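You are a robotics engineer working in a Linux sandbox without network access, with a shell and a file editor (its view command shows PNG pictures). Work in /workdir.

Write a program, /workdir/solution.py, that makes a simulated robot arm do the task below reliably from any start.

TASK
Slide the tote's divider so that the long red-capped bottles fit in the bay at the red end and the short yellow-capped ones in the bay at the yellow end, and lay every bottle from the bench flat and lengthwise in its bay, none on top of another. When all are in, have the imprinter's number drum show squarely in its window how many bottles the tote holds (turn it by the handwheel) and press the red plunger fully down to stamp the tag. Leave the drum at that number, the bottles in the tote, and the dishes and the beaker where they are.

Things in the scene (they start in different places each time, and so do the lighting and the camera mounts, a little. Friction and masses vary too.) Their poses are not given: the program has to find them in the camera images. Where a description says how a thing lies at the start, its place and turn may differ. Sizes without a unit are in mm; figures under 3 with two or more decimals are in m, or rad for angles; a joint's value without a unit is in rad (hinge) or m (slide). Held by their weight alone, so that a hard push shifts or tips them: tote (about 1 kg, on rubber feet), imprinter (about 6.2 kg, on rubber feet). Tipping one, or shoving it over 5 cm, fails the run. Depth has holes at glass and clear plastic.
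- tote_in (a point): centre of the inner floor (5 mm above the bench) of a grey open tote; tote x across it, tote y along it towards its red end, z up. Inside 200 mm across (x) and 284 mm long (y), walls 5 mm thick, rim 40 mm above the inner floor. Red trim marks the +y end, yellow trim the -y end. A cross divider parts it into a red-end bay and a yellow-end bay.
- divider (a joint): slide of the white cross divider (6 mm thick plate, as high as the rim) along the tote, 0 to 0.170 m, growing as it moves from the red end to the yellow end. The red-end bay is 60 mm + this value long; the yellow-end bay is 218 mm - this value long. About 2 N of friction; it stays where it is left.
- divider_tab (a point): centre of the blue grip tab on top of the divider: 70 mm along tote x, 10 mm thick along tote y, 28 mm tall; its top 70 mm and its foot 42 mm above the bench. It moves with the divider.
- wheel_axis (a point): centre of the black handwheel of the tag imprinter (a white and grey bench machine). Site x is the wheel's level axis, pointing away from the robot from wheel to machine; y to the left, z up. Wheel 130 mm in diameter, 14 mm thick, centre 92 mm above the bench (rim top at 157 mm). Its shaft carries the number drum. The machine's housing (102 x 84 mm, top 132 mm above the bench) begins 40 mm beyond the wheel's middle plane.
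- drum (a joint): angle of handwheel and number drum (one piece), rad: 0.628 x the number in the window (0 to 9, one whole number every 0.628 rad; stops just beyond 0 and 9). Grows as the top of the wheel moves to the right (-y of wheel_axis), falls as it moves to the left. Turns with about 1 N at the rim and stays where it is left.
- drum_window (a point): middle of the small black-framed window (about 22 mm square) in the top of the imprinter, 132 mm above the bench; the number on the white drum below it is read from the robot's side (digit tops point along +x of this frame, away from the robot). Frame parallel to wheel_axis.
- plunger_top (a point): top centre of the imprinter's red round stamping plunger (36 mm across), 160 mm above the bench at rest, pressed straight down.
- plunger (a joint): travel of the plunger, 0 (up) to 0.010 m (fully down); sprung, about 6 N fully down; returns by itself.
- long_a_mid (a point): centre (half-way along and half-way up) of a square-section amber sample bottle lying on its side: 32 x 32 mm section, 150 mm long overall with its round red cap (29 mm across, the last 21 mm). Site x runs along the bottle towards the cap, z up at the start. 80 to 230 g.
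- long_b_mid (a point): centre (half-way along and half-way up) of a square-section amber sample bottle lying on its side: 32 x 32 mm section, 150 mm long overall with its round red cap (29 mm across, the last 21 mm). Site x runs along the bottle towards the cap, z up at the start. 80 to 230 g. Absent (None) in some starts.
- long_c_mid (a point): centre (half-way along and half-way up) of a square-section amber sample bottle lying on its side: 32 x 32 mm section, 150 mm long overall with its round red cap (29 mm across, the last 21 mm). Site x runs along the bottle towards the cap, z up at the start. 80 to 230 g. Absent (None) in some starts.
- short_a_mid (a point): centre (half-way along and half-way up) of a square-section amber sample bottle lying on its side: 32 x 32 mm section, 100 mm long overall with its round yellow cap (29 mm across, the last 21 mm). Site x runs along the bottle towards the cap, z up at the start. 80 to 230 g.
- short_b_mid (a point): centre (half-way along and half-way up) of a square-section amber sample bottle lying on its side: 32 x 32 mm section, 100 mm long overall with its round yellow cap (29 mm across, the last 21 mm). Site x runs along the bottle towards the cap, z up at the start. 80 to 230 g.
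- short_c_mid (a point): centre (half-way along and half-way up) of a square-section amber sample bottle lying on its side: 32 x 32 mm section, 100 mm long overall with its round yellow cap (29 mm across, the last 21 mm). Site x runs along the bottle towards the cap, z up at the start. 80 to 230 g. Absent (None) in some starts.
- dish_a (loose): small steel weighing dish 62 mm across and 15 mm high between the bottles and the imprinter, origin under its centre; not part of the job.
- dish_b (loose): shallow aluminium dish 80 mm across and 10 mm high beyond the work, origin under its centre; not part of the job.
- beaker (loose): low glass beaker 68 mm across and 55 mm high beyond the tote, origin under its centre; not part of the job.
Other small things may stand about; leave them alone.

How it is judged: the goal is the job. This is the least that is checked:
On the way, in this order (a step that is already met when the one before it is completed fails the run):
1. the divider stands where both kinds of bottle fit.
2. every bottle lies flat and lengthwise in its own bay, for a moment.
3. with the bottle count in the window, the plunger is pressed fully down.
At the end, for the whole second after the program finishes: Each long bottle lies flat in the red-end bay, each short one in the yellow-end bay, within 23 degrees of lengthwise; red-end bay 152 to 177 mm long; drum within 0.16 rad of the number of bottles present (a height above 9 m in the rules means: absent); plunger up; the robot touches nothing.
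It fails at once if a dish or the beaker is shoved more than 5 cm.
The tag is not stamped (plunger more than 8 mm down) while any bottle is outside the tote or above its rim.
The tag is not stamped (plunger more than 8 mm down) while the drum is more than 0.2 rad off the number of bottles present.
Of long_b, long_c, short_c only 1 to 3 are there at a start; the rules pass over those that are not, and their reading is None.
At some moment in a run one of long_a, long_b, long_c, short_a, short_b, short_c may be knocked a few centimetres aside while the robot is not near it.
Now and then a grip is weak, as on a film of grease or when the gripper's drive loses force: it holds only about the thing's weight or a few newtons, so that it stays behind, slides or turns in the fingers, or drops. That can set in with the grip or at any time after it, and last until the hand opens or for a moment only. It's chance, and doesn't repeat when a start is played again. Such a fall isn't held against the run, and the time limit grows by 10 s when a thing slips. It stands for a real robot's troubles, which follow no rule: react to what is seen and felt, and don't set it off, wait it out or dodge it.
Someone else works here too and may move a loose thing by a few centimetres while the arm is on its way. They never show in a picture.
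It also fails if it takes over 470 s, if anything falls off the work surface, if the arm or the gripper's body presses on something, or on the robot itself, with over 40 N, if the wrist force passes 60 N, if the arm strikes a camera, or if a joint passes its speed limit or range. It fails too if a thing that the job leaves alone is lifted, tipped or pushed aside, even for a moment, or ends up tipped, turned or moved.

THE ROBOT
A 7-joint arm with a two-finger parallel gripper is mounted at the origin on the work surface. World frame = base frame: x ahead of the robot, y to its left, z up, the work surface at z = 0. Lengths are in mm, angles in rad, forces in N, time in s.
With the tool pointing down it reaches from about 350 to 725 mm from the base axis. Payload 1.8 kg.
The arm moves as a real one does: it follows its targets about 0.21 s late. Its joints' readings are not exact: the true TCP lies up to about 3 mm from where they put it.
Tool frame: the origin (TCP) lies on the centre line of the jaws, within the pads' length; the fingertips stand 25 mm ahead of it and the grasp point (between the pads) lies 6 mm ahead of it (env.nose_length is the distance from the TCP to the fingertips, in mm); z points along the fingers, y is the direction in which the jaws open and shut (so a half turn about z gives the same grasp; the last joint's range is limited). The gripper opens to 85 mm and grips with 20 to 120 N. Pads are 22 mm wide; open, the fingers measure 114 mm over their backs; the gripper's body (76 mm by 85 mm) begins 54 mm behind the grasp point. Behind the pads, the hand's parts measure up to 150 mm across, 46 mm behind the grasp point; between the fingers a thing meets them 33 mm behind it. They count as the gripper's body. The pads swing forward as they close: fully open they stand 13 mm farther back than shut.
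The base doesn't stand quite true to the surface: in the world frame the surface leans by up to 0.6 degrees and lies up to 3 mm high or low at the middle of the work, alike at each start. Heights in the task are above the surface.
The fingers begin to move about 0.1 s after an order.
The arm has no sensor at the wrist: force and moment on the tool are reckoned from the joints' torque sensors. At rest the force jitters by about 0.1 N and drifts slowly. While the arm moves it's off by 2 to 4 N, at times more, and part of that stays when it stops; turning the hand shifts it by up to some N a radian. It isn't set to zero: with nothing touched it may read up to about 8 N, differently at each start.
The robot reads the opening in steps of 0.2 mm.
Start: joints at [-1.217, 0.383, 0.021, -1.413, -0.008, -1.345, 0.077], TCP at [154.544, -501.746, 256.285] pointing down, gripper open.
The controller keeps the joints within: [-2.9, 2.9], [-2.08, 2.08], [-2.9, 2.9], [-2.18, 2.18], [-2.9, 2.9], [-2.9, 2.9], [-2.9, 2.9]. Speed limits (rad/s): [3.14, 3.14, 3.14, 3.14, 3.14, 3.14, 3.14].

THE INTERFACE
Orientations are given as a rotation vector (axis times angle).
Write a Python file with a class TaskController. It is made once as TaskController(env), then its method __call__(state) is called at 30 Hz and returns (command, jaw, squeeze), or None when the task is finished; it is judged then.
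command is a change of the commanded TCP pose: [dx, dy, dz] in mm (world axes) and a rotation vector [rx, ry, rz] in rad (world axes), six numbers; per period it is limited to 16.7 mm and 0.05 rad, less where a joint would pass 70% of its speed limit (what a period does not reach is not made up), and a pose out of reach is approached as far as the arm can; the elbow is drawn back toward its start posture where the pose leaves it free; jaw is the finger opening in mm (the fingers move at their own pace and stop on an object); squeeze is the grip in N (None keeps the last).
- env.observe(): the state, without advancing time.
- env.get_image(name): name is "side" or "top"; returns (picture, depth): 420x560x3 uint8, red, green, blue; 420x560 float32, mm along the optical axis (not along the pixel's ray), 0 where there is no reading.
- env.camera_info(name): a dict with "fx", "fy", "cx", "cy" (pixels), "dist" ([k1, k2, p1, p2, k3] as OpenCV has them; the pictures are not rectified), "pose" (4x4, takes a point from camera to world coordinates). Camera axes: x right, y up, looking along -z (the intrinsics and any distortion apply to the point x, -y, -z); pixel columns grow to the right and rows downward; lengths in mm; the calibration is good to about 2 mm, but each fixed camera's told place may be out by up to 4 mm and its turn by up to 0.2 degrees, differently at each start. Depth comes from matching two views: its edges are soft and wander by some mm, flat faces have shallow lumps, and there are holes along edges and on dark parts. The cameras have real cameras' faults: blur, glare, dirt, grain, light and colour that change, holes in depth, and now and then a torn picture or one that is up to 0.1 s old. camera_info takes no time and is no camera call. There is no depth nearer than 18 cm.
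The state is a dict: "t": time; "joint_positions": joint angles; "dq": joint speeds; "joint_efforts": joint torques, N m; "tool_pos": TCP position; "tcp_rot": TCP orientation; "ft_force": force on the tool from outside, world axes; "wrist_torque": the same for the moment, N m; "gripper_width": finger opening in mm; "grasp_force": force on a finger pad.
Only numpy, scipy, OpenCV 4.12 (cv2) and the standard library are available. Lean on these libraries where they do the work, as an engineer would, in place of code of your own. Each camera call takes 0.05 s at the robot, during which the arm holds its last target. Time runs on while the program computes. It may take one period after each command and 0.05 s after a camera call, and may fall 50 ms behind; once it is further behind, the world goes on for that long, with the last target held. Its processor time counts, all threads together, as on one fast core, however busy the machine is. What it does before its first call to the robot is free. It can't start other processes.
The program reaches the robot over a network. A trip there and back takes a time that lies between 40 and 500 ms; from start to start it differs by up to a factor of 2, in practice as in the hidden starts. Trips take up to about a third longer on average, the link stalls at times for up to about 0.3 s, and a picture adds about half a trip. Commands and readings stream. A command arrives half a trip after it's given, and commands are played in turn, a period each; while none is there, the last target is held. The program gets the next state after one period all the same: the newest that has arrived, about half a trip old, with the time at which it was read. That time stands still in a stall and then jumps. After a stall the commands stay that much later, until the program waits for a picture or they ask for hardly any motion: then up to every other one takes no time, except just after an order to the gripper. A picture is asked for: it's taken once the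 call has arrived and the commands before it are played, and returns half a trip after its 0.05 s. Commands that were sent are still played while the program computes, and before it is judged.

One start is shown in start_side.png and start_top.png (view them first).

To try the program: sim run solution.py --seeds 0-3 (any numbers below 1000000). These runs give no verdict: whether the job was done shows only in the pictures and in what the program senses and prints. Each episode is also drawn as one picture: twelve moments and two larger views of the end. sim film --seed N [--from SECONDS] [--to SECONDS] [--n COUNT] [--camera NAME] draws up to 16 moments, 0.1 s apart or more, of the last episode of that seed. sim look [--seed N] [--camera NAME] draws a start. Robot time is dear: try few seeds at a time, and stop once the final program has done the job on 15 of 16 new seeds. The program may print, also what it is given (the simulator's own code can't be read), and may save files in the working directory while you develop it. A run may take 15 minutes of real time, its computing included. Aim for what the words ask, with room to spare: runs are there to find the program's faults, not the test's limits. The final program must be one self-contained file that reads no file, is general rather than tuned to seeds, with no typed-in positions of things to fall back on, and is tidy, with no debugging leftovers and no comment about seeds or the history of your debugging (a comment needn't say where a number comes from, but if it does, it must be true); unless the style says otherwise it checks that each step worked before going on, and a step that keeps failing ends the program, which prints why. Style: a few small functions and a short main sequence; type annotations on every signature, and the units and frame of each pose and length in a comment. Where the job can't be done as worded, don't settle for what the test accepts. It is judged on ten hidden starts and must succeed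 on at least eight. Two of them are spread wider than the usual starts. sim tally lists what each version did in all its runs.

View /workdir/start_side.png

View /workdir/start_top.png

```bash
cd /workdir; ls -la; sim --help; sim run --help; sim look --help; sim film --help; nproc; python3 -V
```

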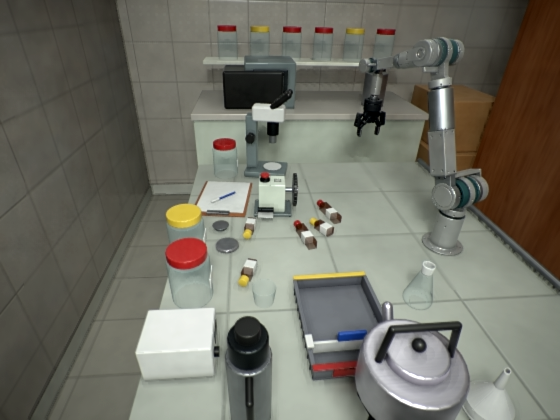

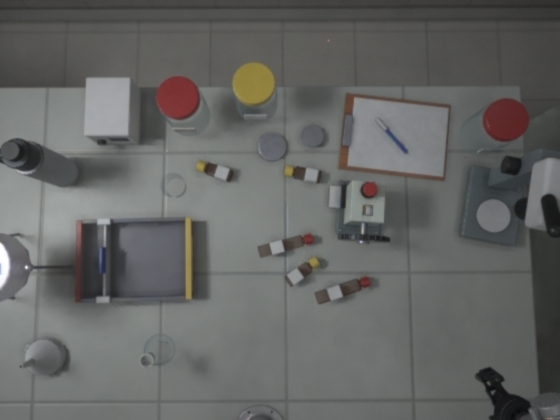

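```text
total 472
drwxr-xr-x  3 agent agent   4096 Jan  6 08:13 .
drwxr-xr-x 23 root  root    4096 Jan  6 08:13 ..
drwxr-xr-x  2 agent agent   4096 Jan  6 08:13 pics
-rw-r--r--  1 agent agent 261519 Jan  1  1970 start_side.png
-rw-r--r--  1 agent agent 206081 Jan  1  1970 start_top.png
usage: sim [-h] {run,look,film,tally} ...

positional arguments:
  {run,look,film,tally}

options:
  -h, --help            show this help message and exit
usage: sim run [-h] [--seeds SEEDS] [--film] program

positional arguments:
  program

options:
  -h, --help     show this help message and exit
  --seeds SEEDS
  --film
usage: sim look [-h] [--seed SEED] [--camera CAMERA]

options:
  -h, --help       show this help message and exit
  --seed SEED
  --camera CAMERA
usage: sim film [-h] [--seed SEED] [--from START] [--to STOP] [--n N]
                [--camera CAMERA]

options:
  -h, --help       show this help message and exit
  --seed SEED
  --from START
  --to STOP
  --n N
  --camera CAMERA
4
Python 3.13.15
```

```bash
cd /workdir; mkdir -p data; cat > cap.py <<'E'
import numpy as np, pickle, time, os
class TaskController:
    def __init__(s, env):
        s.env=env
    def __call__(s, st):
        e=s.env
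        d={'st':st,'info':{n:e.camera_info(n) for n in('top','side')},'top':[],'side':[]}
        for i in range(4):
            for n in('top','side'):
                d[n].append(e.get_image(n))
            print(e.observe()['t'])
        k=len(os.listdir('/workdir/data'))
        pickle.dump(d,open(f'/workdir/data/c{k}_{os.getpid()}.pkl','wb'))
        print(k,st,d['info'],e.nose_length, [a for a in dir(e) if not a.startswith('_')])
        return None
E
time sim run cap.py --seeds 0-1; ls data pics; python3 -c "import matplotlib"
```

```text
seed 0: ran (6.17 s)
  peaks (forces smoothed over 0.04 s; joint_speed as a share of its limit): {'wrist_N': 0.23, 'joint_speed': 0.01}
  printed:
    1.0333
    2.1833
    3.4083
    4.65
    0 {'t': 0.0, 'joint_positions': array([-1.21927338,  0.38337244,  0.02580934, -1.41728994,  0.00329384,
           -1.34213678,  0.07633248]), 'dq': array([-0.0025143 , -0.00039532, -0.00153556,  0.00159012, -0.01351823,
            0.00305353,  0.00037678]), 'joint_efforts': array([ -0.96609538, -23.3030806 ,  -1.57993802,   8.02632533,
            -0.89689669,   0.06847784,   0.0547358 ]), 'tool_pos': array([ 158.22083314, -499.92428552,  254.31351033]), 'tcp_rot': array([-2.5180544 ,  1.85928063, -0.00923466]), 'ft_force': array([ 1.62571545,  0.96118511, -1.4719775 ]), 'wrist_torque': array([ 0.15990332, -0.20436362,  0.04320724]), 'grasp_force': 0.0, 'gripper_width': 85.428} {'top': {'fx': 470.435, 'fy': 470.435, 'cx': 279.5, 'cy': 209.5, 'dist': array([0., 0., 0., 0., 0.]), 'pose': array([[ 1.24688649e-02,  9.92296695e-01, -1.23255007e-01,
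             4.30302285e+02],
           [-9.99883461e-01,  1.34591688e-02,  7.20519920e-03,
            -3.09971763e+01],
           [ 8.80860529e-03,  1.23150802e-01,  9.92348874e-01,
             1.31948282e+03],
           [ 0.00000000e+00,  0.00000000e+00,  0.00000000e+00,
             1.00000000e+00]])}, 'side': {'fx': 342.83375, 'fy': 342.37875, 'cx': 279.4825, 'cy': 208.345, 'dist': array([-0.05131,  0.06301, -0.00028,  0.00131, -0.0217 ]), 'pose': array([[-9.92568051e-01, -6.72878452e-02,  1.01395315e-01,
             7.01609589e+02],
           [ 1.21680176e-01, -5.37745250e-01,  8.34280517e-01,
             9.23297635e+02],
           [-1.61208932e-03,  8.40417986e-01,  5.41936352e-01,
             7.45038958e+02],
           [ 0.00000000e+00,  0.00000000e+00,  0.00000000e+00,
             1.00000000e+00]])}} 25.0 ['MotionError', 'camera_info', 'get_image', 'nose_length', 'observe']
seed 1: ran (6.22 s)
  peaks (forces smoothed over 0.04 s; joint_speed as a share of its limit): {'wrist_N': 0.23, 'joint_speed': 0.01}
  printed:
    1.0583
    2.3417
    3.4917
    4.7083
    1 {'t': 0.0, 'joint_positions': array([-1.21926952,  0.38337598,  0.02580395, -1.41729378,  0.00329493,
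           -1.34212656,  0.07632484]), 'dq': array([-0.00225414,  0.00026538,  0.00185868,  0.00312919, -0.01329491,
            0.00170312,  0.00088647]), 'joint_efforts': array([  0.69880287, -23.11002112,  -0.2605104 ,   7.02282918,
            -0.16192717,  -0.35523557,  -0.03104138]), 'tool_pos': array([ 158.22112261, -499.92554801,  254.31041183]), 'tcp_rot': array([-2.51806194,  1.85927418, -0.00923771]), 'ft_force': array([-0.45456795, -2.45882894, -0.42118758]), 'wrist_torque': array([-0.0245809 ,  0.00447558, -0.0378224 ]), 'grasp_force': 0.0, 'gripper_width': 85.428} {'top': {'fx': 470.435, 'fy': 470.435, 'cx': 279.5, 'cy': 209.5, 'dist': array([0., 0., 0., 0., 0.]), 'pose': array([[ 1.42830825e-02,  9.91779885e-01, -1.27156017e-01,
             4.32062855e+02],
           [-9.99300568e-01,  1.85540182e-02,  3.24672768e-02,
            -1.12203034e+01],
           [ 3.45596471e-02,  1.26603347e-01,  9.91351211e-01,
             1.30277849e+03],
           [ 0.00000000e+00,  0.00000000e+00,  0.00000000e+00,
             1.00000000e+00]])}, 'side': {'fx': 342.83375, 'fy': 342.37875, 'cx': 279.4825, 'cy': 208.345, 'dist': array([-0.05131,  0.06301, -0.00028,  0.00131, -0.0217 ]), 'pose': array([[-9.87841032e-01, -8.27207044e-02,  1.31633507e-01,
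             7.18012579e+02],
           [ 1.55467308e-01, -5.26190148e-01,  8.36034595e-01,
             9.20901814e+02],
           [ 1.06884073e-04,  8.46333984e-01,  5.32652584e-01,
             7.40570075e+02],
           [ 0.00000000e+00,  0.00000000e+00,  0.00000000e+00,
             1.00000000e+00]])}} 25.0 ['MotionError', 'camera_info', 'get_image', 'nose_length', 'observe']
2 run
data:
c0_877.pkl
c1_878.pkl

pics:

real	0m10.692s
user	0m0.029s
sys	0m0.000s
Traceback (most recent call last):
  File "<string>", line 1, in <module>
    import matplotlib
ModuleNotFoundError: No module named 'matplotlib'
```

```bash
cd /workdir; sed -i 's/print(k,st.*/print(k)/; s/print(e.observe.*/pass/' cap.py; sim run cap.py --seeds 2-11 | grep -v peaks | tr '\n' ' '; ls data pics; sim tally
cat > v.py <<'E'
import pickle,glob,cv2,numpy as np
def load(k): return pickle.load(open(glob.glob(f'/workdir/data/c{k}_*')[0],'rb'))
if __name__=='__main__':
    ims=[load(k)['top'][0][0] for k in range(12)]
    cv2.imwrite('m.png',np.vstack([np.hstack(ims[i:i+3]) for i in range(0,12,3)])[...,::-1])
    ims=[load(k)['side'][0][0] for k in range(12)]
    cv2.imwrite('m2.png',np.vstack([np.hstack(ims[i:i+3]) for i in range(0,12,3)])[...,::-1])
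E
python3 v.py
```

View /workdir/m.png

View /workdir/m2.png

```text
seed 2: ran (7.9 s)   printed:     5 seed 3: ran (7.57 s)   printed:     3 seed 4: ran (6.2 s)   printed:     2 seed 5: ran (7.62 s)   printed:     4 seed 6: ran (6.23 s)   printed:     6 seed 7: ran (6.39 s)   printed:     8 seed 8: ran (5.79 s)   printed:     7 seed 9: ran (5.59 s)   printed:     9 seed 10: ran (7.11 s)   printed:     10 seed 11: ran (7.16 s)   printed:     11 10 run data:
c0_877.pkl
c10_5039.pkl
c11_5069.pkl
c1_878.pkl
c2_1738.pkl
c3_1736.pkl
c4_1740.pkl
c5_1735.pkl
c6_3400.pkl
c7_3406.pkl
c8_3403.pkl
c9_3409.pkl

pics:
version 1, cap.py: 2 runs, on seeds 0-1; peak wrist force 0 N, highest fall 0 mm, largest shift of a thing to be left alone 0 mm
version 2, cap.py: 10 runs, on seeds 2-11; peak wrist force 0 N, highest fall 0 mm, largest shift of a thing to be left alone 0 mm
The program as it stands hasn't run.
```

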